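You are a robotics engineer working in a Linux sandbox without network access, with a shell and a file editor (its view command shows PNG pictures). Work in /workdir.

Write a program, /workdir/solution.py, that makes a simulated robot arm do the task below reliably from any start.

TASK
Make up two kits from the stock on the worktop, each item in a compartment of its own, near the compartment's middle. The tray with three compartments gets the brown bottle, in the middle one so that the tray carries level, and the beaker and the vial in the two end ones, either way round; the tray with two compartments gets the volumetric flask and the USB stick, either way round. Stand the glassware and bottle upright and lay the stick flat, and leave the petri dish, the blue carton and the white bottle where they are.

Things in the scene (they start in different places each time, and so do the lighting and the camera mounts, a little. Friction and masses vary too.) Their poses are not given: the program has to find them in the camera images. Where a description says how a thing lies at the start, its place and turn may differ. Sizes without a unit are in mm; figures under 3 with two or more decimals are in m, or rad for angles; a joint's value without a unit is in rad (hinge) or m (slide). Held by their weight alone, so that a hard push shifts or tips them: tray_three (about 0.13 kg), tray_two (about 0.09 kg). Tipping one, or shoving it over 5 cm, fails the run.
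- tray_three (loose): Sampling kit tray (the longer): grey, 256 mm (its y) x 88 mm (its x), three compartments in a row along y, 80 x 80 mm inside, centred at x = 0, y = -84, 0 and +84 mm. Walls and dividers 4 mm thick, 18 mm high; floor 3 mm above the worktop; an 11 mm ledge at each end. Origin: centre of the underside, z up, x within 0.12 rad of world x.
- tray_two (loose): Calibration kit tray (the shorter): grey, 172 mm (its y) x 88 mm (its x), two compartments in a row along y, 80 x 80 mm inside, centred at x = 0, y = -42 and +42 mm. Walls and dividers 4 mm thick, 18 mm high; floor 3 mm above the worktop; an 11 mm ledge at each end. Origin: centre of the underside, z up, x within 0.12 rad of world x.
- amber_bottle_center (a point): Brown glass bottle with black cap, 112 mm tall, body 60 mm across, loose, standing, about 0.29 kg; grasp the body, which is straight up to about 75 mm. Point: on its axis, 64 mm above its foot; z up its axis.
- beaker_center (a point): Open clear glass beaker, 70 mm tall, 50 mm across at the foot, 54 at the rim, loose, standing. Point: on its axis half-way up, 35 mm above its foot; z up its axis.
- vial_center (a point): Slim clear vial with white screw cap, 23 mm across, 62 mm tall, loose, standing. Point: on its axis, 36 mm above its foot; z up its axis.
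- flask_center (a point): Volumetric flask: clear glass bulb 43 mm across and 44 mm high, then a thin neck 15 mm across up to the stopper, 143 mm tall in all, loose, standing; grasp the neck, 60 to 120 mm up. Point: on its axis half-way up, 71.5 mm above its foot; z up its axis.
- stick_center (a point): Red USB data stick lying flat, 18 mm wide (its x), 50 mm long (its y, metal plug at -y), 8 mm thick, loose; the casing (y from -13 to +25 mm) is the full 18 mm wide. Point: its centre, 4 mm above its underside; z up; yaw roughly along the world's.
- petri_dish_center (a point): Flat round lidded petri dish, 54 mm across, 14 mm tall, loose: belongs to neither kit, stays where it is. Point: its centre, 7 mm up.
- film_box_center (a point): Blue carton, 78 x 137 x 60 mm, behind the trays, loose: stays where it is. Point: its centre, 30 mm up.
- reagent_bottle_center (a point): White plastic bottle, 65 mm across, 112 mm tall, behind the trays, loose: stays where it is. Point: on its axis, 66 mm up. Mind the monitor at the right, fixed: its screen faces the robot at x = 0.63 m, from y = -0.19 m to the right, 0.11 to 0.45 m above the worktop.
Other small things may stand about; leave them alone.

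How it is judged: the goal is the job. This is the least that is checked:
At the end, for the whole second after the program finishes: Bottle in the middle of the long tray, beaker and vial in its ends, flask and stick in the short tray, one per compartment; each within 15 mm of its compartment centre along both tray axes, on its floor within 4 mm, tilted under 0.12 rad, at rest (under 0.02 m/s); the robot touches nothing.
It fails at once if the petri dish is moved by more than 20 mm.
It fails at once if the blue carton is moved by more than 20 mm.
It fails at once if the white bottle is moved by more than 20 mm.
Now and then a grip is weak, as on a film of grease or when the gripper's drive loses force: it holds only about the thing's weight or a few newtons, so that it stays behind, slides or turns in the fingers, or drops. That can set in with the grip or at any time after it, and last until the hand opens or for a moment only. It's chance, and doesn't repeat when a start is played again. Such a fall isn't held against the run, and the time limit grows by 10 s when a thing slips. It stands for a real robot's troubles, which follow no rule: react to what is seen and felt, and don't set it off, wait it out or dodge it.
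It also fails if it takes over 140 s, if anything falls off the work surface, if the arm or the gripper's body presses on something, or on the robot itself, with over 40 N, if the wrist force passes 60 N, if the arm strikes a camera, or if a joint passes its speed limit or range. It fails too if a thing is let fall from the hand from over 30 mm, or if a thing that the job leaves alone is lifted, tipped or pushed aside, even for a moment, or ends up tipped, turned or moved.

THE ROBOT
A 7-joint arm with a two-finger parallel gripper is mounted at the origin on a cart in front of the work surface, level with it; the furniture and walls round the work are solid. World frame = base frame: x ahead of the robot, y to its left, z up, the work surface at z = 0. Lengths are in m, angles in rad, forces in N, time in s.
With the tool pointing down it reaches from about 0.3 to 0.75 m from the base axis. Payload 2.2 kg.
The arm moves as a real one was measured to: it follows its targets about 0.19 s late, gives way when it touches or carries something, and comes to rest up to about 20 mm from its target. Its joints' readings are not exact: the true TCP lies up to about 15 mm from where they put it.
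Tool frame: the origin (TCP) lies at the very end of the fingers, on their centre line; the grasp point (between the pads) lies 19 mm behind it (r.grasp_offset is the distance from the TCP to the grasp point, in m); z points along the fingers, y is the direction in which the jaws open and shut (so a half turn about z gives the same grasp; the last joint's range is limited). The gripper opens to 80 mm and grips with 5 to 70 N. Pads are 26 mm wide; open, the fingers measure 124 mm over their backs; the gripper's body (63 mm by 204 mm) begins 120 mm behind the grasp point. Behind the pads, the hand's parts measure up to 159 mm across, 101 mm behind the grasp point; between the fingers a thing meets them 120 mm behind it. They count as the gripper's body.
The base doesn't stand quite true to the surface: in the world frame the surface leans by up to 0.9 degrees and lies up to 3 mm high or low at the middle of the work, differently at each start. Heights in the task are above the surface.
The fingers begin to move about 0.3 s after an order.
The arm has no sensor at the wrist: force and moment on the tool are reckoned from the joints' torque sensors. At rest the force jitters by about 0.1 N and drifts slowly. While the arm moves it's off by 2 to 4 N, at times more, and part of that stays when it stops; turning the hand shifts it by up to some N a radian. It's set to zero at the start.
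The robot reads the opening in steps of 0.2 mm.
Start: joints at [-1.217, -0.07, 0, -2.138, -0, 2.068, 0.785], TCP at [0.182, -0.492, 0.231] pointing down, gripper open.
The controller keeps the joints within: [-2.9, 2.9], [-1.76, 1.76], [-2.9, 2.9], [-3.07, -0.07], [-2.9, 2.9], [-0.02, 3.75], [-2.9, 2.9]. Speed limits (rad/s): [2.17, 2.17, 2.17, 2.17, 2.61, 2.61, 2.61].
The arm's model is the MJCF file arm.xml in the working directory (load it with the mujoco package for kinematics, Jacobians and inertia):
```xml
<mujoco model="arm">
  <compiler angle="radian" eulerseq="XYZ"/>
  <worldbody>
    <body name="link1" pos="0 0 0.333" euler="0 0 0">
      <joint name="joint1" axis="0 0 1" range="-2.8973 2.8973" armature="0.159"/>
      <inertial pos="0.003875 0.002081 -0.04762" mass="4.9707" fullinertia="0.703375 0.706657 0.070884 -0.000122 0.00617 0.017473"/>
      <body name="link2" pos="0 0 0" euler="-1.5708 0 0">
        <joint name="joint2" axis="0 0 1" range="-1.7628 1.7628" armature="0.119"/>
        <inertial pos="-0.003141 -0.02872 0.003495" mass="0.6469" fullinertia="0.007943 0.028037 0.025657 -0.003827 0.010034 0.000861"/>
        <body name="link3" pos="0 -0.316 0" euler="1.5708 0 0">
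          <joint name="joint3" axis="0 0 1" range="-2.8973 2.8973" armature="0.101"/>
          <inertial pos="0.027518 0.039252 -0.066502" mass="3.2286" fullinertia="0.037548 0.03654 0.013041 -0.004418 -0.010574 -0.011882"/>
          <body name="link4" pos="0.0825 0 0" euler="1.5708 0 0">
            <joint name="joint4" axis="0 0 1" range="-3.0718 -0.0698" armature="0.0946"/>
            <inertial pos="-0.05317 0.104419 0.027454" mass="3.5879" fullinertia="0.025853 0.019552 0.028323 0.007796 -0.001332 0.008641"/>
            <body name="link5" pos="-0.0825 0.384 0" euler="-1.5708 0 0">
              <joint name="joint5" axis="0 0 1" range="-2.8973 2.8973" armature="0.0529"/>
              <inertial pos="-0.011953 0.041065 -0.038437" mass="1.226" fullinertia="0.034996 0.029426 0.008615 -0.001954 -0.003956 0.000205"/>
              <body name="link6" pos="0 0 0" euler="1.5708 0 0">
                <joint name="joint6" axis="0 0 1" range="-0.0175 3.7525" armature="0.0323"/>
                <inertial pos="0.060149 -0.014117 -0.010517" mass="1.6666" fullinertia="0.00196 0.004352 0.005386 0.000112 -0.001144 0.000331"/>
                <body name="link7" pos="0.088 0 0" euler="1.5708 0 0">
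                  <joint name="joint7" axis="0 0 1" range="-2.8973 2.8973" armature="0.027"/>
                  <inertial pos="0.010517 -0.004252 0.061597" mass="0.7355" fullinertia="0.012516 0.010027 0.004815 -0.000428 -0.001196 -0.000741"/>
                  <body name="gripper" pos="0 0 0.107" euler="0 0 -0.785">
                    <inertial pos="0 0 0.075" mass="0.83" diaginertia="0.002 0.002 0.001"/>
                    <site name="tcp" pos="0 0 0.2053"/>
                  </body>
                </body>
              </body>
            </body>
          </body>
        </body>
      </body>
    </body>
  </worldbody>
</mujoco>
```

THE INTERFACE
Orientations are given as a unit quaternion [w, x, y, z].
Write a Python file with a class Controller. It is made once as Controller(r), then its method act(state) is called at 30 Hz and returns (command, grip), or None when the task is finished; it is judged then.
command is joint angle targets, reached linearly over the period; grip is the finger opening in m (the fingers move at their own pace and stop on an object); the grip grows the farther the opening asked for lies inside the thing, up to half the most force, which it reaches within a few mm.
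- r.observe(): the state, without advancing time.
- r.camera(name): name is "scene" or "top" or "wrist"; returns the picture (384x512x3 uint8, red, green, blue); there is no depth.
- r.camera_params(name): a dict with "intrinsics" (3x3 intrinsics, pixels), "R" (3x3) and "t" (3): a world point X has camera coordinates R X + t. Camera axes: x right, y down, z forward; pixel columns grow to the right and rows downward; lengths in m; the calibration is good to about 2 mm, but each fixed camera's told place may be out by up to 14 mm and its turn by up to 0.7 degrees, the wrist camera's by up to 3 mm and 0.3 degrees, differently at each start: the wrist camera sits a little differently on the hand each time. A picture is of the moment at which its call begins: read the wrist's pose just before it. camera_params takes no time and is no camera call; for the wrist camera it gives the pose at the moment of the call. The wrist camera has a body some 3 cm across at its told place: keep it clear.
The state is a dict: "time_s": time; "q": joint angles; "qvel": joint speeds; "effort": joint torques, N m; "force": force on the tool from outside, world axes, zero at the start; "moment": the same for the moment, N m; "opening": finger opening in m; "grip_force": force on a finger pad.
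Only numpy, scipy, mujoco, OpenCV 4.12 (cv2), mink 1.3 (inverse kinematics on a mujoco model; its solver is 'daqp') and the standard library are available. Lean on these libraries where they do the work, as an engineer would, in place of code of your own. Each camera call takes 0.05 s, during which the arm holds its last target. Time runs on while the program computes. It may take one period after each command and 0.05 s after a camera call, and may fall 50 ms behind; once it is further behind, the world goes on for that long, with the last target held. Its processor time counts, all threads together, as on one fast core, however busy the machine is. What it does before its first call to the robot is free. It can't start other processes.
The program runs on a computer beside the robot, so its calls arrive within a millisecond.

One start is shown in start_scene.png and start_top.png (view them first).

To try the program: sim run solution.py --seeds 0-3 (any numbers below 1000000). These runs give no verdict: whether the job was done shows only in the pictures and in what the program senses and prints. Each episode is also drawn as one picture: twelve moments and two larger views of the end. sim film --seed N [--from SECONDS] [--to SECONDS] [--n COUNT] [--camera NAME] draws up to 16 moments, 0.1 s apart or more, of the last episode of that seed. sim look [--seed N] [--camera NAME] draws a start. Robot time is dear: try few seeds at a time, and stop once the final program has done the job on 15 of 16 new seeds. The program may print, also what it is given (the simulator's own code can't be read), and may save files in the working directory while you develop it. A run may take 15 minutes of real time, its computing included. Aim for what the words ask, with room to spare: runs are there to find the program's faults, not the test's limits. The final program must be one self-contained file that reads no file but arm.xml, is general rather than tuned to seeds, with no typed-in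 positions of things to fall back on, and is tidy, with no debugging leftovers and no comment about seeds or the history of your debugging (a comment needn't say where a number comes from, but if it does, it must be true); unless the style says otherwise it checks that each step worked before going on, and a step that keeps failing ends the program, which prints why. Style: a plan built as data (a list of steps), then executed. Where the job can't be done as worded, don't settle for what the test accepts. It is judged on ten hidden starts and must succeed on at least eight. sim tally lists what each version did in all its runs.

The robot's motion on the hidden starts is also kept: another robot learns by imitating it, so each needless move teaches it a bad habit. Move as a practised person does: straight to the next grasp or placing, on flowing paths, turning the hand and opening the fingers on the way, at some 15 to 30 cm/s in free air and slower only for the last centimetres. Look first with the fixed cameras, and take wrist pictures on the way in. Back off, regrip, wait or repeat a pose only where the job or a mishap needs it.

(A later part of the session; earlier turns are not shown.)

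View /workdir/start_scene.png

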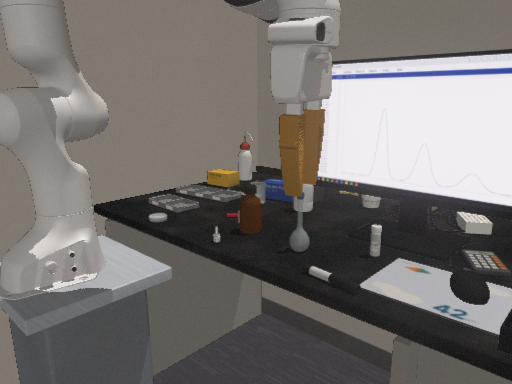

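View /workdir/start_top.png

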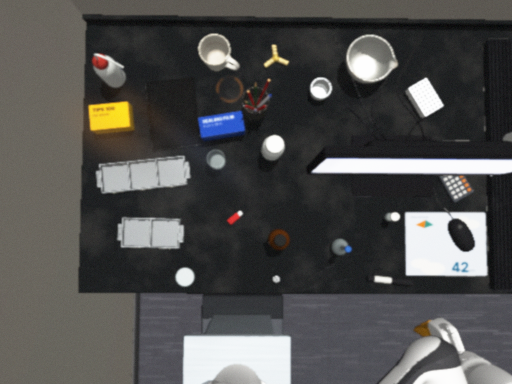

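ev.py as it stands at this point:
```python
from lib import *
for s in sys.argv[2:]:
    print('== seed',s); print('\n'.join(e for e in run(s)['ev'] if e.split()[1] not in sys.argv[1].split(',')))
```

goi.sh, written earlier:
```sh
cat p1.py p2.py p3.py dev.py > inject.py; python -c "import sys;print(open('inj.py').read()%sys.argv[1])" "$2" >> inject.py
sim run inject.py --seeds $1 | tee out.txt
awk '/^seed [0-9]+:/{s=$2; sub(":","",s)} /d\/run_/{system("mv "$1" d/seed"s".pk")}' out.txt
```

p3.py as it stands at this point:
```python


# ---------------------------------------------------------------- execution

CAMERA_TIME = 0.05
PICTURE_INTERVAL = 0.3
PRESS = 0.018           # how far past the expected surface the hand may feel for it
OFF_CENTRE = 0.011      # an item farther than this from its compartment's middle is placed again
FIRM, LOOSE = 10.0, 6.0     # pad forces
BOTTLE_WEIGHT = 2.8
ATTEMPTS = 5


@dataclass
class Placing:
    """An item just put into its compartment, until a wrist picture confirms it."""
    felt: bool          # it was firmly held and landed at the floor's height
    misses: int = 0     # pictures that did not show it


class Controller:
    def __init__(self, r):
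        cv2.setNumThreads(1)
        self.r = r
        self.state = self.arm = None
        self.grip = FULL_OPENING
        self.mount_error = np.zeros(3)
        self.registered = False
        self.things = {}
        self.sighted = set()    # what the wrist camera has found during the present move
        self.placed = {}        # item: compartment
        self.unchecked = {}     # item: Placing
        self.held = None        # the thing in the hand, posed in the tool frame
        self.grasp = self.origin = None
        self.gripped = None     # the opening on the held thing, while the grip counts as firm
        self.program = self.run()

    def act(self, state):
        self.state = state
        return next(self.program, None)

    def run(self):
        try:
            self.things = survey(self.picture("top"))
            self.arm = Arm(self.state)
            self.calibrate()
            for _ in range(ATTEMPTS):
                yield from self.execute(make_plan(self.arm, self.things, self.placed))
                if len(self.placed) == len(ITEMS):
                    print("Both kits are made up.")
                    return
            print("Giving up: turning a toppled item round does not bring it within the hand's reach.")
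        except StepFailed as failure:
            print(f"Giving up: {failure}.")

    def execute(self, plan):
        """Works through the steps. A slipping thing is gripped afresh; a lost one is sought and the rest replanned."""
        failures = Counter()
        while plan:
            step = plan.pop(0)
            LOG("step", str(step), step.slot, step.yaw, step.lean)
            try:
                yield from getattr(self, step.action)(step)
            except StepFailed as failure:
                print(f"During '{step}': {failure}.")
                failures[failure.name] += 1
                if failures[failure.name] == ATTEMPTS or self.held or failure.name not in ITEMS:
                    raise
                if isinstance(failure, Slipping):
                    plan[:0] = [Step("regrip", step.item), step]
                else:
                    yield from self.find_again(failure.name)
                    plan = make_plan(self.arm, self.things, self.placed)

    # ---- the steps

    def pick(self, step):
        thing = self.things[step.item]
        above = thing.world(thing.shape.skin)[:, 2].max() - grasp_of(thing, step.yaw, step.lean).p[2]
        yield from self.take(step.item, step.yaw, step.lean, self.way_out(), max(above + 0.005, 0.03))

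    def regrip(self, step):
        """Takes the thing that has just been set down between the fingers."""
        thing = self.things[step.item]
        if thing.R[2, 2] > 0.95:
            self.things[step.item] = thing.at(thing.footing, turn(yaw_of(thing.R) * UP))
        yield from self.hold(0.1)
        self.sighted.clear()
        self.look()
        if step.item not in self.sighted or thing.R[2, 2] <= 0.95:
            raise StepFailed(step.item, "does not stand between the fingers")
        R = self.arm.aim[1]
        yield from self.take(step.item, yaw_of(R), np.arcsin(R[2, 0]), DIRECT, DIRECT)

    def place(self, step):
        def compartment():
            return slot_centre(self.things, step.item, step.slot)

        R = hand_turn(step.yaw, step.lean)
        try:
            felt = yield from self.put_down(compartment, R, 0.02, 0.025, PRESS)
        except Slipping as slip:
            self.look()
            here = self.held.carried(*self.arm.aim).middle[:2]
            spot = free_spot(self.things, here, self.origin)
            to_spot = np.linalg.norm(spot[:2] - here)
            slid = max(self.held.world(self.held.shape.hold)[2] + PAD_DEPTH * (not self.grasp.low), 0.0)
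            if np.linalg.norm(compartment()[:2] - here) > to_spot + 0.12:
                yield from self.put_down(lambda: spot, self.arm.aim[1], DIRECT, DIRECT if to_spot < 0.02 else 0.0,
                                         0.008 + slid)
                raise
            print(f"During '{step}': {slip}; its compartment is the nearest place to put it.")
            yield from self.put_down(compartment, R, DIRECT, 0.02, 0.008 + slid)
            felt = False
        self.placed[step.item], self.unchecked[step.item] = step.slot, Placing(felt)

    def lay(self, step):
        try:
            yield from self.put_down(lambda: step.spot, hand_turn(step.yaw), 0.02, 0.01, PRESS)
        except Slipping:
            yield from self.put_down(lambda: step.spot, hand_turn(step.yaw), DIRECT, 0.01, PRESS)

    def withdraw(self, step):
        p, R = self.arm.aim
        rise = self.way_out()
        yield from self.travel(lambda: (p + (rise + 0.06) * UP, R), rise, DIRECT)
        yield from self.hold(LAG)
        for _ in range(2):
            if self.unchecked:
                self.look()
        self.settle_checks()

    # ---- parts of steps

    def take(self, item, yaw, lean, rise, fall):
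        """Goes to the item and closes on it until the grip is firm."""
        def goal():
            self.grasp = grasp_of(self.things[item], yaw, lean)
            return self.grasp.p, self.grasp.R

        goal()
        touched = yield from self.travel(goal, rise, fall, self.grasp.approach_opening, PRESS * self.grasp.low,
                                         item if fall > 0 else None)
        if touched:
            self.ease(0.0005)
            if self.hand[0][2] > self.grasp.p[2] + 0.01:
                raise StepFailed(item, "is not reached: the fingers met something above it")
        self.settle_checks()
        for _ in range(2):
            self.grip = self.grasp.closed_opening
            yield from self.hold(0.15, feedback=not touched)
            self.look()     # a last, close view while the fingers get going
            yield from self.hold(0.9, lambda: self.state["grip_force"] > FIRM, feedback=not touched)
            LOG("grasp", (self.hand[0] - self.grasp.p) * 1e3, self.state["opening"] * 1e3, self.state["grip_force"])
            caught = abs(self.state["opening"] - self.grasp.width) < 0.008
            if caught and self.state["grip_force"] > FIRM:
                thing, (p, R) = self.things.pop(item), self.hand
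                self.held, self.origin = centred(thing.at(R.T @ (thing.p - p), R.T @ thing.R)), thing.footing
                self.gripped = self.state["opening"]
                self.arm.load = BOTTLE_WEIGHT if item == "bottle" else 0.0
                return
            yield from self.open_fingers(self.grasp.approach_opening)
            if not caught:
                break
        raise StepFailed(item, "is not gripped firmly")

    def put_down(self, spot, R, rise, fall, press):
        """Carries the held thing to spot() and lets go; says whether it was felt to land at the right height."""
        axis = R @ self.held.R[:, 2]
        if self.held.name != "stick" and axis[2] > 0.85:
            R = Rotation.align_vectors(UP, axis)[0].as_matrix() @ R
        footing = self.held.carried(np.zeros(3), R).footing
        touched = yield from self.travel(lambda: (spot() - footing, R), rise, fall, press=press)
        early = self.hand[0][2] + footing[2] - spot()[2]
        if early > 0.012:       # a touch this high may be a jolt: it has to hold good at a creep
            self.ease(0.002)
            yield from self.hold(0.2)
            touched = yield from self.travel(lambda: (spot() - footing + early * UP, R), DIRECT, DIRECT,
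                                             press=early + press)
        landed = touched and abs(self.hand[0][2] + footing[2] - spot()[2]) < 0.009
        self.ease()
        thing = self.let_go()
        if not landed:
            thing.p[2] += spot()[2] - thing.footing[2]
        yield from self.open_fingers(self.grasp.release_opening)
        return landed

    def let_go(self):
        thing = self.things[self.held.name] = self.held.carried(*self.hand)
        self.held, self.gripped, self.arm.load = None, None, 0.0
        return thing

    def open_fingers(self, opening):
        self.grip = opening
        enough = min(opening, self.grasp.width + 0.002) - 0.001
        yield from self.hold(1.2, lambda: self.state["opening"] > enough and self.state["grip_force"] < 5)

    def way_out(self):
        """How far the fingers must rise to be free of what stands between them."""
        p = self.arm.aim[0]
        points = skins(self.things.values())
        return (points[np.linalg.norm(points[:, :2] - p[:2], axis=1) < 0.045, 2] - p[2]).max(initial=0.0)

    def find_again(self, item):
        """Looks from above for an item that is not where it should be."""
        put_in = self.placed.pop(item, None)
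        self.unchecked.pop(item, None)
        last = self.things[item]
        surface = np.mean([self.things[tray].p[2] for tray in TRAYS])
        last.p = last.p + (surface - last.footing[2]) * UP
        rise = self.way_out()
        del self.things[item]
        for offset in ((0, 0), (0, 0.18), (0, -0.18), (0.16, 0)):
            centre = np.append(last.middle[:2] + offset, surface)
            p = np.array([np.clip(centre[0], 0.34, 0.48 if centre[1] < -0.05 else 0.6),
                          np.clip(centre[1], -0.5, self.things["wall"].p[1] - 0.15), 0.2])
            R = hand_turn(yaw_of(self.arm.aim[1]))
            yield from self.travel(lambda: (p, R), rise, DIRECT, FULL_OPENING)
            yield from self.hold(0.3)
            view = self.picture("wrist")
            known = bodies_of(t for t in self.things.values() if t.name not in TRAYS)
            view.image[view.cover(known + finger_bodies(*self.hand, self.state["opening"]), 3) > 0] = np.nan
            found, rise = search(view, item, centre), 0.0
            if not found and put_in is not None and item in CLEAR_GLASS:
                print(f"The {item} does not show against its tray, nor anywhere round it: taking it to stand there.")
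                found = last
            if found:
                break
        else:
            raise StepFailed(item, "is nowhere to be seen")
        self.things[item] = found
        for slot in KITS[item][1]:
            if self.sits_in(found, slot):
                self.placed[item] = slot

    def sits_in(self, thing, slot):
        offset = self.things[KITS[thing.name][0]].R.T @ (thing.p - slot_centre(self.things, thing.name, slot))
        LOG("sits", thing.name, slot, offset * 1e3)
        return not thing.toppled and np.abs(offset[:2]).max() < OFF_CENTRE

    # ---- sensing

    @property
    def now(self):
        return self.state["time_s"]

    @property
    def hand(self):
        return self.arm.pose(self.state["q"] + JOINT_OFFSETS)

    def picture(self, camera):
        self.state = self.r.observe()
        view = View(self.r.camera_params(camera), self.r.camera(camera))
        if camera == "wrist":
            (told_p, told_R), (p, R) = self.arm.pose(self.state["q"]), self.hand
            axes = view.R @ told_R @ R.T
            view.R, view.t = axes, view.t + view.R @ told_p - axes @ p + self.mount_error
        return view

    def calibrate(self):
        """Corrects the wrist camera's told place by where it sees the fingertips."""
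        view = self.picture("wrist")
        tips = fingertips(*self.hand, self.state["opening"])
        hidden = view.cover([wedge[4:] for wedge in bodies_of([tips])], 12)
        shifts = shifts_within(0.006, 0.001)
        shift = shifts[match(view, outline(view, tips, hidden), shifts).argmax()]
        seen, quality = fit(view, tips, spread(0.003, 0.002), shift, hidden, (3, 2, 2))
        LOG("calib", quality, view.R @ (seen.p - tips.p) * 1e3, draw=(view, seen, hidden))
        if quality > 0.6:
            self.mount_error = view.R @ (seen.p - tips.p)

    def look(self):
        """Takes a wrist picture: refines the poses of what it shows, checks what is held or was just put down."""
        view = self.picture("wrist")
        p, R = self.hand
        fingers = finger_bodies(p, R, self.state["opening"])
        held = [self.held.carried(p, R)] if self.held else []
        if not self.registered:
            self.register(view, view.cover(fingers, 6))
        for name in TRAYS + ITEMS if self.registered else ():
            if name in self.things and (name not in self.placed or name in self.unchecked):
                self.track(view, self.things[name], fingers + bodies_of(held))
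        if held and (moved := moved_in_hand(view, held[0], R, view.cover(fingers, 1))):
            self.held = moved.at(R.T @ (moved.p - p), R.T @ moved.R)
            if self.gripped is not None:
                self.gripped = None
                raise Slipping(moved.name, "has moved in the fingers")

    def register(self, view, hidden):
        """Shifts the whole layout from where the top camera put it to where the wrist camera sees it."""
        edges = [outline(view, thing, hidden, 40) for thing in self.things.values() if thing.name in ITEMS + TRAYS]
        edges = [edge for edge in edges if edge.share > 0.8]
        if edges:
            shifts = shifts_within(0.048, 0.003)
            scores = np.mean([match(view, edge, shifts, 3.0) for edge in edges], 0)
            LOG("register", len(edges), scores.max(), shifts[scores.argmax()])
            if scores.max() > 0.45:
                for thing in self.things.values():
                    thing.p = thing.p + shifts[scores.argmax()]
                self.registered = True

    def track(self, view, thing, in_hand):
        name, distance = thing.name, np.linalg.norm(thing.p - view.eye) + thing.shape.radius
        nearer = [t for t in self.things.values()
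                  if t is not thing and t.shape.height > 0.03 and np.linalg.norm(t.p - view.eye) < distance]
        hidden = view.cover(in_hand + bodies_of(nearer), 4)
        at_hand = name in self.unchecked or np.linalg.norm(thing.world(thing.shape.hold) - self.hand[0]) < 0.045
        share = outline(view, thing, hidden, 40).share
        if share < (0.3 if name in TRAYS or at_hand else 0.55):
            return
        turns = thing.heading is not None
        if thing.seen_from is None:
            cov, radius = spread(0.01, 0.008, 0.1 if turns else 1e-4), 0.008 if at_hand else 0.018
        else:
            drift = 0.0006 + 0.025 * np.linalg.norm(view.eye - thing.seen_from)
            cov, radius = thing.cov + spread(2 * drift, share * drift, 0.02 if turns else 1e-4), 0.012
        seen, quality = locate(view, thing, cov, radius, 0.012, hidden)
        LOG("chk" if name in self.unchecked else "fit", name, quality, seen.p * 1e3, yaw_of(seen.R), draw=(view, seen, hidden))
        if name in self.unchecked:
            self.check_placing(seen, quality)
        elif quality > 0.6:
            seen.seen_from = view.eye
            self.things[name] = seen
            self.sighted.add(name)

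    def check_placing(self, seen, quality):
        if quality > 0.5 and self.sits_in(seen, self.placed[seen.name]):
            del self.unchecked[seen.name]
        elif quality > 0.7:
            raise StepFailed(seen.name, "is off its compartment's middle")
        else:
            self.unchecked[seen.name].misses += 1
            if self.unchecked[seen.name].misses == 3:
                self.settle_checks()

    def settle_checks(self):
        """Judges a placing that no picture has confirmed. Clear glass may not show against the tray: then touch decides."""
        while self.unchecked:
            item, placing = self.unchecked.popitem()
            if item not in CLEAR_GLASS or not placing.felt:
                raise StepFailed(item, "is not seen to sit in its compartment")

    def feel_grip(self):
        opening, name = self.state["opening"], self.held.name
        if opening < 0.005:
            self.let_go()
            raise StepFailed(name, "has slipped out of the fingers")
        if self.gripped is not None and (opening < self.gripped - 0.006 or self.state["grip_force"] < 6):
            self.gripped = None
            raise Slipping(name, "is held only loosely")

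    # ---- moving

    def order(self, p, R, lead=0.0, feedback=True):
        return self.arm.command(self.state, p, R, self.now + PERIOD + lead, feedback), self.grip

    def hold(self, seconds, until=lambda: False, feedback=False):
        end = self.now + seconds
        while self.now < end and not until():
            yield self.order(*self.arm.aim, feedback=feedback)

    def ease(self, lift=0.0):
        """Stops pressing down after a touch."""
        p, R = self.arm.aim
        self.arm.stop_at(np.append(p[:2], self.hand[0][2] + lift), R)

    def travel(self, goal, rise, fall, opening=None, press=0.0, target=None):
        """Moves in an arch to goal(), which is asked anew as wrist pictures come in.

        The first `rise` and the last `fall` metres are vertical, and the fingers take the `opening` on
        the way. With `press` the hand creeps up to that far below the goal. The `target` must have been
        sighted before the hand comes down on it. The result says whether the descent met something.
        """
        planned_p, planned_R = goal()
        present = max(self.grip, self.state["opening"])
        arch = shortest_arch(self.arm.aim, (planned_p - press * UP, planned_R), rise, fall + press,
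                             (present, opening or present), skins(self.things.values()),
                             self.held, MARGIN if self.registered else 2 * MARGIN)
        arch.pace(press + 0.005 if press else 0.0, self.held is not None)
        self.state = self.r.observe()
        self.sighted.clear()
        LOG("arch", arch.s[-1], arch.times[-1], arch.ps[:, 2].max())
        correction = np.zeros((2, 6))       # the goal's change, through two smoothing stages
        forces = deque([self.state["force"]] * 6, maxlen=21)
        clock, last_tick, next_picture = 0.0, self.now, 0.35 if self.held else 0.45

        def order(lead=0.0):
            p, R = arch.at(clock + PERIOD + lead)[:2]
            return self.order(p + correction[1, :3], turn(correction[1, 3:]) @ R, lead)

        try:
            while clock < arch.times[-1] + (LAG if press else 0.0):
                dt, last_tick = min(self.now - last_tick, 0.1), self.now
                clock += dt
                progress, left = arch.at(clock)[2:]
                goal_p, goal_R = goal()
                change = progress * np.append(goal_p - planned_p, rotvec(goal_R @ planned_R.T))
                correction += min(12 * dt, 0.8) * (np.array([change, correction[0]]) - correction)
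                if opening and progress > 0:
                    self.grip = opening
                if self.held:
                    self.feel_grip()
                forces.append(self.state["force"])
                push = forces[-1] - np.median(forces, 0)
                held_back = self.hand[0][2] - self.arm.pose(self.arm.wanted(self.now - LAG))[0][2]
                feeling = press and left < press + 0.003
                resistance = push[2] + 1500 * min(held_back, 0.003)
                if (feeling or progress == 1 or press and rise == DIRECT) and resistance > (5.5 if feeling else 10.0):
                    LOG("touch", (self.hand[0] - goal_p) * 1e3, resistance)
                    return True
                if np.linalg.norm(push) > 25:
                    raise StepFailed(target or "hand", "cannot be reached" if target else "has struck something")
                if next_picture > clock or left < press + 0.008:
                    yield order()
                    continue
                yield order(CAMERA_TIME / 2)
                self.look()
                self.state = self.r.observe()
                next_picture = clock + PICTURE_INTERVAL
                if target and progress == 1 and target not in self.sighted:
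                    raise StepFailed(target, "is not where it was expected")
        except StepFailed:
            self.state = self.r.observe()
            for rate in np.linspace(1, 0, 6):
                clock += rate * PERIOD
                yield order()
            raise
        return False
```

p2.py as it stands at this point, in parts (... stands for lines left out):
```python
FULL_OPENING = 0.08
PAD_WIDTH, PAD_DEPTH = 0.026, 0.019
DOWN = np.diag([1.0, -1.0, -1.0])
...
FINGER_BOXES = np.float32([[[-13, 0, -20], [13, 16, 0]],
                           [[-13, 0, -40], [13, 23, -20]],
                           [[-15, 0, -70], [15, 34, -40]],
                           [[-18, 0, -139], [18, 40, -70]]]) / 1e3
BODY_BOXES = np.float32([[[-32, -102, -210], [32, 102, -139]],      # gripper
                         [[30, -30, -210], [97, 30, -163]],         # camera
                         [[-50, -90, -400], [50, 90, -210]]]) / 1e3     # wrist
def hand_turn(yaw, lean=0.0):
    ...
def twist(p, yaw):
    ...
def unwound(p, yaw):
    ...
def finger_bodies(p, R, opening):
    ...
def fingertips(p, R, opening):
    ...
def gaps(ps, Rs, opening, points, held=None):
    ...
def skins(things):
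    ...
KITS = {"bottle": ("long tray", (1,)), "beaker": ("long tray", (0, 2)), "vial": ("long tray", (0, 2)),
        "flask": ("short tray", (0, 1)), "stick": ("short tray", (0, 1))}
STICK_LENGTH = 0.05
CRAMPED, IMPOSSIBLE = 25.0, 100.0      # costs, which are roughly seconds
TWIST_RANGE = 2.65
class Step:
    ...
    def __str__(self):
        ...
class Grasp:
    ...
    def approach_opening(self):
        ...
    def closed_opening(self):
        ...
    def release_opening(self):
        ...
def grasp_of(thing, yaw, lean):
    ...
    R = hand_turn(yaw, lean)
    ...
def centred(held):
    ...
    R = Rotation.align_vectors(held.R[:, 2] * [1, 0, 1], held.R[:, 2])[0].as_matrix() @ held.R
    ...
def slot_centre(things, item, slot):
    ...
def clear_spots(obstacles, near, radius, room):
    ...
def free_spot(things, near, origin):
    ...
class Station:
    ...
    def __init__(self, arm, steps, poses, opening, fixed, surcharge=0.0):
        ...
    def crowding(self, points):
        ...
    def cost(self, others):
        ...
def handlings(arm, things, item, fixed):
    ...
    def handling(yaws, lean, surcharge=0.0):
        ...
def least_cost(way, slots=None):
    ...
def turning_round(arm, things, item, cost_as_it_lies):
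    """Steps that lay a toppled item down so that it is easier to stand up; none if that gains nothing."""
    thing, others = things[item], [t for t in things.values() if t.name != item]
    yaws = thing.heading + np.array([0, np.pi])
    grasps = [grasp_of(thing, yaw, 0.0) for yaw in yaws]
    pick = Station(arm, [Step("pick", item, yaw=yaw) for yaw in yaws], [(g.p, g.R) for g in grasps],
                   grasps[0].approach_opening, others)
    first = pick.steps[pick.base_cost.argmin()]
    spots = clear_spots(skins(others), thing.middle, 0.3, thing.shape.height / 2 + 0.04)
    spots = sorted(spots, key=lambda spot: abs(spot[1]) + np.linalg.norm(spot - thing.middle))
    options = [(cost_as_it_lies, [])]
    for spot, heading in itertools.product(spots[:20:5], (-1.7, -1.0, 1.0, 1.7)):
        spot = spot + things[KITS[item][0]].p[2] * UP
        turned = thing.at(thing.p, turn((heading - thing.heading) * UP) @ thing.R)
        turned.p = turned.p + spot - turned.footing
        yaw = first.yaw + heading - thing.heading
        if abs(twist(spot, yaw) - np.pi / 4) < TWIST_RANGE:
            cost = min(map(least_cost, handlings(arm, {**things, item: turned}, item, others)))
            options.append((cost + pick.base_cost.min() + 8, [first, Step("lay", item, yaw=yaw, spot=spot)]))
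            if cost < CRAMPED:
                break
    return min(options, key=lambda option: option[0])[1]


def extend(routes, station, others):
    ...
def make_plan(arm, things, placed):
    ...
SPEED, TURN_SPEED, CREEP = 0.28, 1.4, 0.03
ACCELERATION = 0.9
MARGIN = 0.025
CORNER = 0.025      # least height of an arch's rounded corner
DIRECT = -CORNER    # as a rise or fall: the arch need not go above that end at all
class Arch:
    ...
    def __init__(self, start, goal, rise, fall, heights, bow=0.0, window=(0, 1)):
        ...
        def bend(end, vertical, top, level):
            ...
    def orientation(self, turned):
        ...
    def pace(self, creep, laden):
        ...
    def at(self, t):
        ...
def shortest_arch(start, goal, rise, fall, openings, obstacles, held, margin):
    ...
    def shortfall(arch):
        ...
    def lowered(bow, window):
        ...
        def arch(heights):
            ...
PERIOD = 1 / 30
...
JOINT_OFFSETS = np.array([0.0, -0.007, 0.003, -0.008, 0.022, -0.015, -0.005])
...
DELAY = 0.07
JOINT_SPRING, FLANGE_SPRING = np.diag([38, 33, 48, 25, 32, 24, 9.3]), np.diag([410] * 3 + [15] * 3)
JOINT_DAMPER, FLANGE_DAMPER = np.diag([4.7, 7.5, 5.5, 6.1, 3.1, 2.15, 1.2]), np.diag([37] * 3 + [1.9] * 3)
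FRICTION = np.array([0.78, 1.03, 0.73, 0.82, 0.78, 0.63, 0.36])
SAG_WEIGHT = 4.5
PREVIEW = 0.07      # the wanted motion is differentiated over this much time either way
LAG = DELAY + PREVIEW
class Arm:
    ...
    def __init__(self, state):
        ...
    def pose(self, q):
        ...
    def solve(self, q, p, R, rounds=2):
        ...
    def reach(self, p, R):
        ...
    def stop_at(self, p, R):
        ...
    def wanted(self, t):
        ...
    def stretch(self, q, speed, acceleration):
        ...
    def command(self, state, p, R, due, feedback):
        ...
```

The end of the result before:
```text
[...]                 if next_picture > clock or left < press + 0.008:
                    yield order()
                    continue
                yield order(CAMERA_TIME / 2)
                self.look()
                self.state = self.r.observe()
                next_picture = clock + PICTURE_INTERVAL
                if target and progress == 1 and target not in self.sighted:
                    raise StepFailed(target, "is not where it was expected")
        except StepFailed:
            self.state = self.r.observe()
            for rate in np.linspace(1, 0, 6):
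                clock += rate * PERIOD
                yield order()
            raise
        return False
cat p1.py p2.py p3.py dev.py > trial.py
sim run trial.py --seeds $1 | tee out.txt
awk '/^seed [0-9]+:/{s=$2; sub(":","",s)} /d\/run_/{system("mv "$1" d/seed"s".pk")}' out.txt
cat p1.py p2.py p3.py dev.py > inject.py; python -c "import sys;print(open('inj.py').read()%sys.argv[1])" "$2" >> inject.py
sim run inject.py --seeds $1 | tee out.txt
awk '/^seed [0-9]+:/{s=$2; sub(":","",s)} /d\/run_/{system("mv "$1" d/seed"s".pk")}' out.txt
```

```bash
cd /workdir && cat ed.py; cat > e9.py <<'E'
from ed import *
sub('p3.py','''        name, distance = thing.name, np.linalg.norm(thing.p - view.eye) + thing.shape.radius
''','''        """Fits the thing's outline in the view, if enough of it shows."""
        name, distance = thing.name, np.linalg.norm(thing.p - view.eye) + thing.shape.radius
        if name in TRAYS and thing.seen_from is not None and self.hand[1][2, 2] > -0.88:
            return      # from a hand that leans this far, the foot of a tray's wall passes for its rim
''')
sub('p3.py','self.state["grip_force"] < 6)','self.state["grip_force"] < LOOSE)')
sub('p2.py','''    first = pick.steps[pick.base_cost.argmin()]
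''','')
sub('p2.py','''        yaw = first.yaw + heading - thing.heading
        if abs(twist(spot, yaw) - np.pi / 4) < TWIST_RANGE:
            cost = min(map(least_cost, handlings(arm, {**things, item: turned}, item, others)))
            options.append((cost + pick.base_cost.min() + 8, [first, Step("lay", item, yaw=yaw, spot=spot)]))
            if cost < CRAMPED:
                break
''','''        lay_yaws = yaws + heading - thing.heading
        turning = pick.base_cost + IMPOSSIBLE * (np.abs(twist(spot, lay_yaws) - np.pi / 4) > TWIST_RANGE)
        righting = min(map(least_cost, handlings(arm, {**things, item: turned}, item, others)))
        LOG("turning", spot, heading, turning, righting)
        options.append((8 + turning.min() + righting,
                        [pick.steps[turning.argmin()], Step("lay", item, yaw=lay_yaws[turning.argmin()], spot=spot)]))
        if righting < CRAMPED and turning.min() < IMPOSSIBLE:
            break
''')
E
python e9.py
cat > build.sh <<'E'
cat p1.py p2.py p3.py | grep -vE '^\s*(if seen: )?(LOG|DBG)\(' > solution.py
E
bash build.sh; grep -n "LOG\|DBG" solution.py; python -m pyflakes solution.py; awk 'length>120{print FILENAME": "FNR": "length}' solution.py; python -c "import ast;ast.parse(open('solution.py').read())"; cat inj.py; cat out.txt | head -40
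```

```text
def sub(f,*pairs):
    s=open(f).read()
    for a,b in zip(pairs[::2],pairs[1::2]):
        assert s.count(a)==1,(s.count(a),a); s=s.replace(a,b)
    open(f,'w').write(s)
def between(f,a,b,new):
    s=open(f).read(); i=s.index(a); j=s.index(b,i) if b else len(s); open(f,'w').write(s[:i]+new+s[j:])
solution.py: 875: 121
solution.py: 890: 122
solution.py: 1348: 124

INJ=dict(%s)
Dev=Controller
class Controller(Dev):
    def place(s,step):
        k=INJ.pop(step.item,None)
        if k=='topple':
            T=dict(s.things); sp=np.array([.44,-.12,0])+shifts_within(.2,.01); sp=sp[(sp[:,0]>.4)&(sp[:,0]<.48)]
            sp=sp[np.linalg.norm(sp[:,None,:2]-skins(T.values())[:,:2],axis=2).min(1).argmax()]; sp[2]=s.origin[2]
            s.gripped=None
            yield from s.put_down(lambda:sp,hand_turn(*INJ.get("pose",(.5,-.65))),.02,.025,.02)
            s.grip=.08; yield from s.hold(.8)
            raise StepFailed(step.item,'INJECTED')
        g=super().place(step); t0=s.now; w=s.state['opening']
        for c,grip in g:
            if k and s.held and s.now-t0>k[0]: grip=s.grasp.width+k[1] if s.now-t0<k[2] else grip
            yield c,grip
seed 202: ran (27.52 s, 1.4 s of it while the program computed)
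  peaks (forces smoothed over 0.04 s; joint_speed as a share of its limit): {'wrist_N': 12.15, 'joint_speed': 0.62}
  printed:
    d/run_c24e357280.pk
    6.9 During 'place bottle': the bottle is held only loosely.
    7.0 During 'regrip bottle': the bottle does not stand between the fingers.
    23.6 During 'pick stick': the bottle is not seen to sit in its compartment.
    25.7 Giving up: the bottle lies where the hand cannot get at it.
seed 3: ran (43.82 s, 3.23 s of it while the program computed)
  peaks (forces smoothed over 0.04 s; joint_speed as a share of its limit): {'wrist_N': 10.49, 'joint_speed': 0.78}
  printed:
    d/run_8283424fc3.pk
    13.0 During 'place bottle': the bottle is held only loosely; its compartment is the nearest place to put it.
    16.0 During 'pick vial': the bottle is not seen to sit in its compartment.
    40.0 During 'place vial': the vial has slipped out of the fingers.
    41.4 Giving up: the vial lies where the hand cannot get at it.
seed 3 drawn, picture: /workdir/pics/film_29_3.png
seed 202 drawn, picture: /workdir/pics/film_29_202.png
2 run
```

```bash
cd /workdir && I=$(grep "^INJ=" inject.py | sed 's/INJ=dict(//; s/)$//'); echo "$I"; sed -n '875p;890p;1348p' solution.py; bash goi.sh 3,202 "$I"; python ev.py fit,arch,chk,calib,register,cost 3 | tail -50
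```

```text
bottle=(1.0,-.0006,2.5),stick=(0.0,.004,.5),vial=(0,.002,.5)
        *p, turned, progress, s = (np.interp(t, self.times, c) for c in (*self.ps.T, self.turned, self.progress, self.s))
        opening = np.interp(arch.progress[crossing], [0, 0.2, 0.7, 0.9], [openings[0], *[max(openings)] * 2, openings[1]])
        """Judges a placing that no picture has confirmed. Clear glass may not show against the tray: then touch decides."""
seed 3: ran (72.77 s, 2.77 s of it while the program computed)
  peaks (forces smoothed over 0.04 s; joint_speed as a share of its limit): {'wrist_N': 7.8, 'joint_speed': 0.78}
  printed:
    d/run_a53e534e1b.pk
    12.9 During 'place bottle': the bottle is held only loosely; its compartment is the nearest place to put it.
    15.6 During 'pick vial': the bottle is not seen to sit in its compartment.
    39.4 During 'place vial': the vial has slipped out of the fingers.
    46.3 During 'place stick': the stick is held only loosely.
    46.4 During 'regrip stick': the stick does not stand between the fingers.
    71.4 Both kits are made up.
seed 202: ran (17.28 s, 1.98 s of it while the program computed)
  peaks (forces smoothed over 0.04 s; joint_speed as a share of its limit): {'wrist_N': 4.24, 'joint_speed': 0.39}
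  printed:
    d/run_59a77a528d.pk
    6.9 During 'place bottle': the bottle is held only loosely.
    7.0 During 'regrip bottle': the bottle does not stand between the fingers.
    15.6 Giving up: the bottle is nowhere to be seen.
seed 3 drawn, picture: /workdir/pics/film_31_3.png
seed 202 drawn, picture: /workdir/pics/film_31_202.png
2 run
32.90 touch [-0.268  0.293  0.282] 6.961
33.30 step pick vial None 3.142 0.000
33.80 sits bottle 1 [-0.168 -0.415 -0.648]
38.10 grasp [-1.048  0.533 -0.484] 21.000 11.283
38.10 step place vial 0 2.094 -0.000
38.75 inhand vial 0.028 0.721 0.718 54.807
39.37 PRINT During 'place vial': the vial has slipped out of the fingers.
40.77 search vial 0.385 [676.275  24.607  15.711] [-0.382  0.924  0.013]
40.77 sits vial 0 [ 159.438 -170.167   15.652]
40.77 sits vial 2 [ 159.438 -338.167   15.652]
40.77 least vial 4.041
40.77 least flask 0.000
40.77 least stick 17.222
40.77 step pick stick None 2.875 -0.200
43.85 touch [-0.699 -0.597 -6.503] 6.304
44.40 grasp [ 0.7   -0.81  -5.367] 46.032 13.308
44.40 step place stick 1 2.279 -0.200
44.97 inhand stick -0.018 0.217 0.263 8.511
45.42 inhand stick 0.104 0.414 0.413 11.314
45.90 touch [ 0.05  -0.171  5.942] 7.777
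46.33 PRINT During 'place stick': the stick is held only loosely.
46.33 step regrip stick None 0.000 0.000
46.43 PRINT During 'regrip stick': the stick does not stand between the fingers.
48.15 search stick 0.560 [ 573.58  -163.719    2.643] [-0. -0.  1.]
48.15 sits stick 0 [ 224.913 -299.069    4.413]
48.15 sits stick 1 [ 224.913 -383.069    4.413]
48.15 least vial 3.950
48.15 least flask 0.000
48.15 least stick 8.624
48.15 step pick vial None 1.968 -0.550
51.57 touch [ 0.125  0.435 -5.602] 5.609
52.12 grasp [ 1.397  0.66  -4.519] 18.984 35.484
52.12 step place vial 0 1.571 1.010
56.00 touch [-0.401 -0.773  6.068] 9.401
56.40 step pick stick None 1.222 -0.400
56.90 sits vial 0 [1.836 0.791 4.762]
60.47 touch [-0.181  0.266 -2.644] 5.601
61.02 grasp [ 0.956 -0.11  -2.3  ] 13.608 29.069
61.02 step place stick 0 -0.077 -0.400
63.38 touch [-3.187  0.306  1.55 ] 10.780
63.82 step pick flask None 0.000 0.000
64.32 sits stick 0 [-3.283  0.992 -0.193]
67.10 grasp [0.235 0.022 0.839] 11.088 35.030
67.10 step place flask 1 0.000 -0.000
69.08 inhand flask 0.393 0.507 0.583 15.496
69.40 inhand flask 0.445 0.465 0.760 2.944
69.78 touch [-0.552  1.408  5.962] 15.864
70.18 step withdraw None 0.000 0.000
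70.68 sits flask 1 [0.008 1.088 6.29 ]
71.37 PRINT Both kits are made up.
```

```bash
cd /workdir && python ev.py fit,arch,chk,calib,register,cost 202 | tail -20; cat lib.py | head -60; cat dev.py
```

View /workdir/pics/film_31_202.png

```text
== seed 202
0.18 least bottle 0.389
0.18 least beaker 1.286
0.18 least vial 1.058
0.18 least flask 0.000
0.18 least stick 2.224
0.18 step pick bottle None 5.236 0.000
2.82 grasp [-0.049  0.046  0.482] 56.448 35.574
2.82 step place bottle 1 5.236 0.000
4.38 inhand bottle 0.059 0.093 0.083 19.759
4.83 inhand bottle -0.055 0.015 0.027 19.467
5.15 inhand bottle -0.068 -0.002 0.026 28.472
6.87 PRINT During 'place bottle': the bottle is held only loosely.
6.87 step regrip bottle None 0.000 0.000
6.97 PRINT During 'regrip bottle': the bottle does not stand between the fingers.
8.52 search bottle -0.035 [366.145 -77.027  26.776] [-1.     0.004 -0.023]
10.63 search bottle -0.189 [328.558 -78.147  29.42 ] [ 0.182  0.983 -0.   ]
13.63 search bottle -0.043 [279.574 -76.83   30.676] [ 0.999 -0.04   0.003]
15.63 search bottle -0.200 [591.781 -59.82   30.   ] [0.707 0.707 0.   ]
15.63 PRINT Giving up: the bottle is nowhere to be seen.
import pickle,glob,os,numpy as np,cv2,sys
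np.set_printoptions(precision=2,suppress=True,linewidth=200)
def load(f):
    L={}
    with open(f,'rb') as h:
        while 1:
            try: x=pickle.load(h)
            except EOFError: return L
            x['pics']=[p if p[3].ndim==3 else (*p[:3],cv2.imdecode(p[3],1),p[4]) for p in x['pics']]
            for k in x: L.setdefault(k,[]).extend(x[k])
def run(s): return load(f'd/seed{s}.pk')
def sheet(L,t0,t1,out='m.png',cols=5,w=384,step=1):
    ims=[]
    for i,p in enumerate(L['pics']):
        t=p[1]['time_s']
        if t0<=t<=t1:
            im=p[3][:,:,::-1].copy()
            for j,px in L['draw']:
                if j==i:
                    for u in px: cv2.circle(im,(int(u[0]+.5),int(u[1]+.5)),1,(0,200,0),-1)
            cv2.putText(im,'%.2f'%t,(5,25),0,.8,(255,0,255),2); ims.append(cv2.resize(im,(w,w*3//4),interpolation=cv2.INTER_AREA))
    ims=ims[::step]
    ims+=[0*ims[0]]*(-len(ims)%cols)
    cv2.imwrite(out,np.vstack([np.hstack(ims[i:i+cols]) for i in range(0,len(ims),cols)]))
def trace(L,t0,t1,step=1):
    from probe import fk,Ro
    T=L['ticks']; ht=np.array([x[3][0] for x in T]); hq=np.array([x[3][1] for x in T])
    for x in T[::step]:
        st=x[0]; t=st['time_s']
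        if t0<=t<=t1:
            p,R=fk(st['q']+np.array([0.0, -0.007, 0.003, -0.008, 0.022, -0.015, -0.005])); e,E=fk([np.interp(t-.14,ht,c) for c in hq.T])
            print('%.2f'%t,(p*1e3).round(1),'err',((p-e)*1e3).round(1),(Ro.from_matrix(R@E.T).as_rotvec()*1e3).round(),'F',st['force'].round(1),'op %.1f gf %.1f'%(st['opening']*1e3,st['grip_force']),'trim',(x[5]*1e3).round().astype(int),'%.0fms'%(x[6]*1e3))
def big(items,cols=3,s=1.25,out='m.png'):
    ims=[]
    for seed,t in items:
        L=run(seed); i=np.argmin([abs(p[1]['time_s']-t) for p in L['pics']]); im=cv2.resize(L['pics'][i][3][:,:,::-1],None,fx=s,fy=s,interpolation=cv2.INTER_CUBIC)
        for j,px in L['draw']:
            if j==i:
                for u in (px+.5)*s: cv2.circle(im,(int(u[0]),int(u[1])),1,(0,0,255),-1)
        ims.append(im)
    ims+=[0*ims[0]]*(-len(ims)%cols)
    cv2.imwrite(out,np.vstack([np.hstack(ims[i:i+cols]) for i in range(0,len(ims),cols)]))

import pickle,os,time
np.set_printoptions(precision=3,suppress=True,linewidth=200,legacy='1.25')
L=dict(ticks=[],pics=[],ev=[],draw=[]); C=[None]
def DBG(*a): pass
def LOG(*a,draw=None):
    L['ev'].append('%.2f '%C[0].now+' '.join(('%.3f'%x if isinstance(x,(float,np.floating)) else str(x.round(3) if isinstance(x,np.ndarray) else x)) for x in a))
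    if draw: L['draw'].append((len(L['pics'])-1,outline(*draw).pixels))
_print=print
def print(*a): LOG('PRINT',*a); _print('%.1f'%C[0].now,*a)
Base=Controller
class Controller(Base):
    def __init__(s,r):
        super().__init__(r); C[0]=s; s.tag='d/run_%s.pk'%os.urandom(5).hex(); s.saved=0
    def picture(s,c):
        r=s.r
        class P:
            def __getattr__(_,n): return getattr(r,n)
            def camera(_,n):
                cp=r.camera_params(n); im=r.camera(n); L['pics'].append((n,s.state,cp,cv2.imencode('.jpg',im,[cv2.IMWRITE_JPEG_QUALITY,97,cv2.IMWRITE_JPEG_SAMPLING_FACTOR,cv2.IMWRITE_JPEG_SAMPLING_FACTOR_444])[1],None if not s.held else (s.held.name,s.held.p,s.held.R))); return im
        s.r=P(); v=super().picture(c); s.r=r; return v
    def act(s,st):
        t=time.process_time()
        try: o=super().act(st)
        except Exception: s.flush(); raise
        if o: L['ticks'].append((s.state,o[0],o[1],s.arm.history[-1],s.arm.aim,s.arm.trim,time.process_time()-t))
        else:
            for c in('top','scene'): s.picture(c)
        if not s.saved: _print(s.tag); s.saved=1
        s.flush()
        return o
    def flush(s):
        n=getattr(s,'n',{k:0 for k in L})
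        with open(s.tag,'ab') as f: pickle.dump({k:L[k][n[k]:] for k in L},f)
        s.n={k:len(L[k]) for k in L}
```

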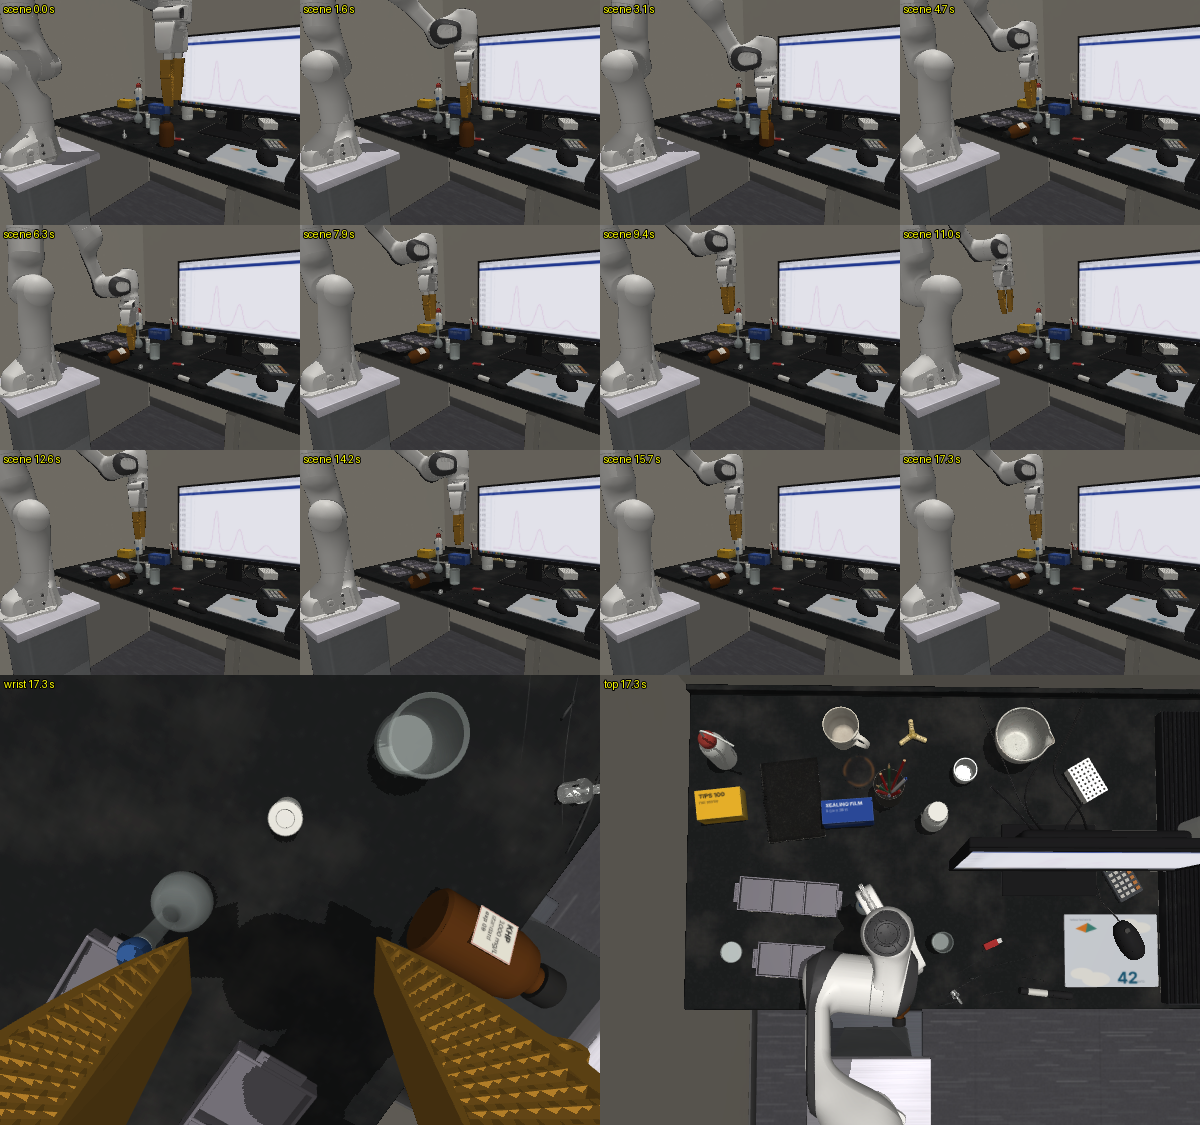

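```bash
cd /workdir && python -c "
from lib import *
big([(202,8.52),(202,13.63)],2,1.3)"
```

View /workdir/m.png

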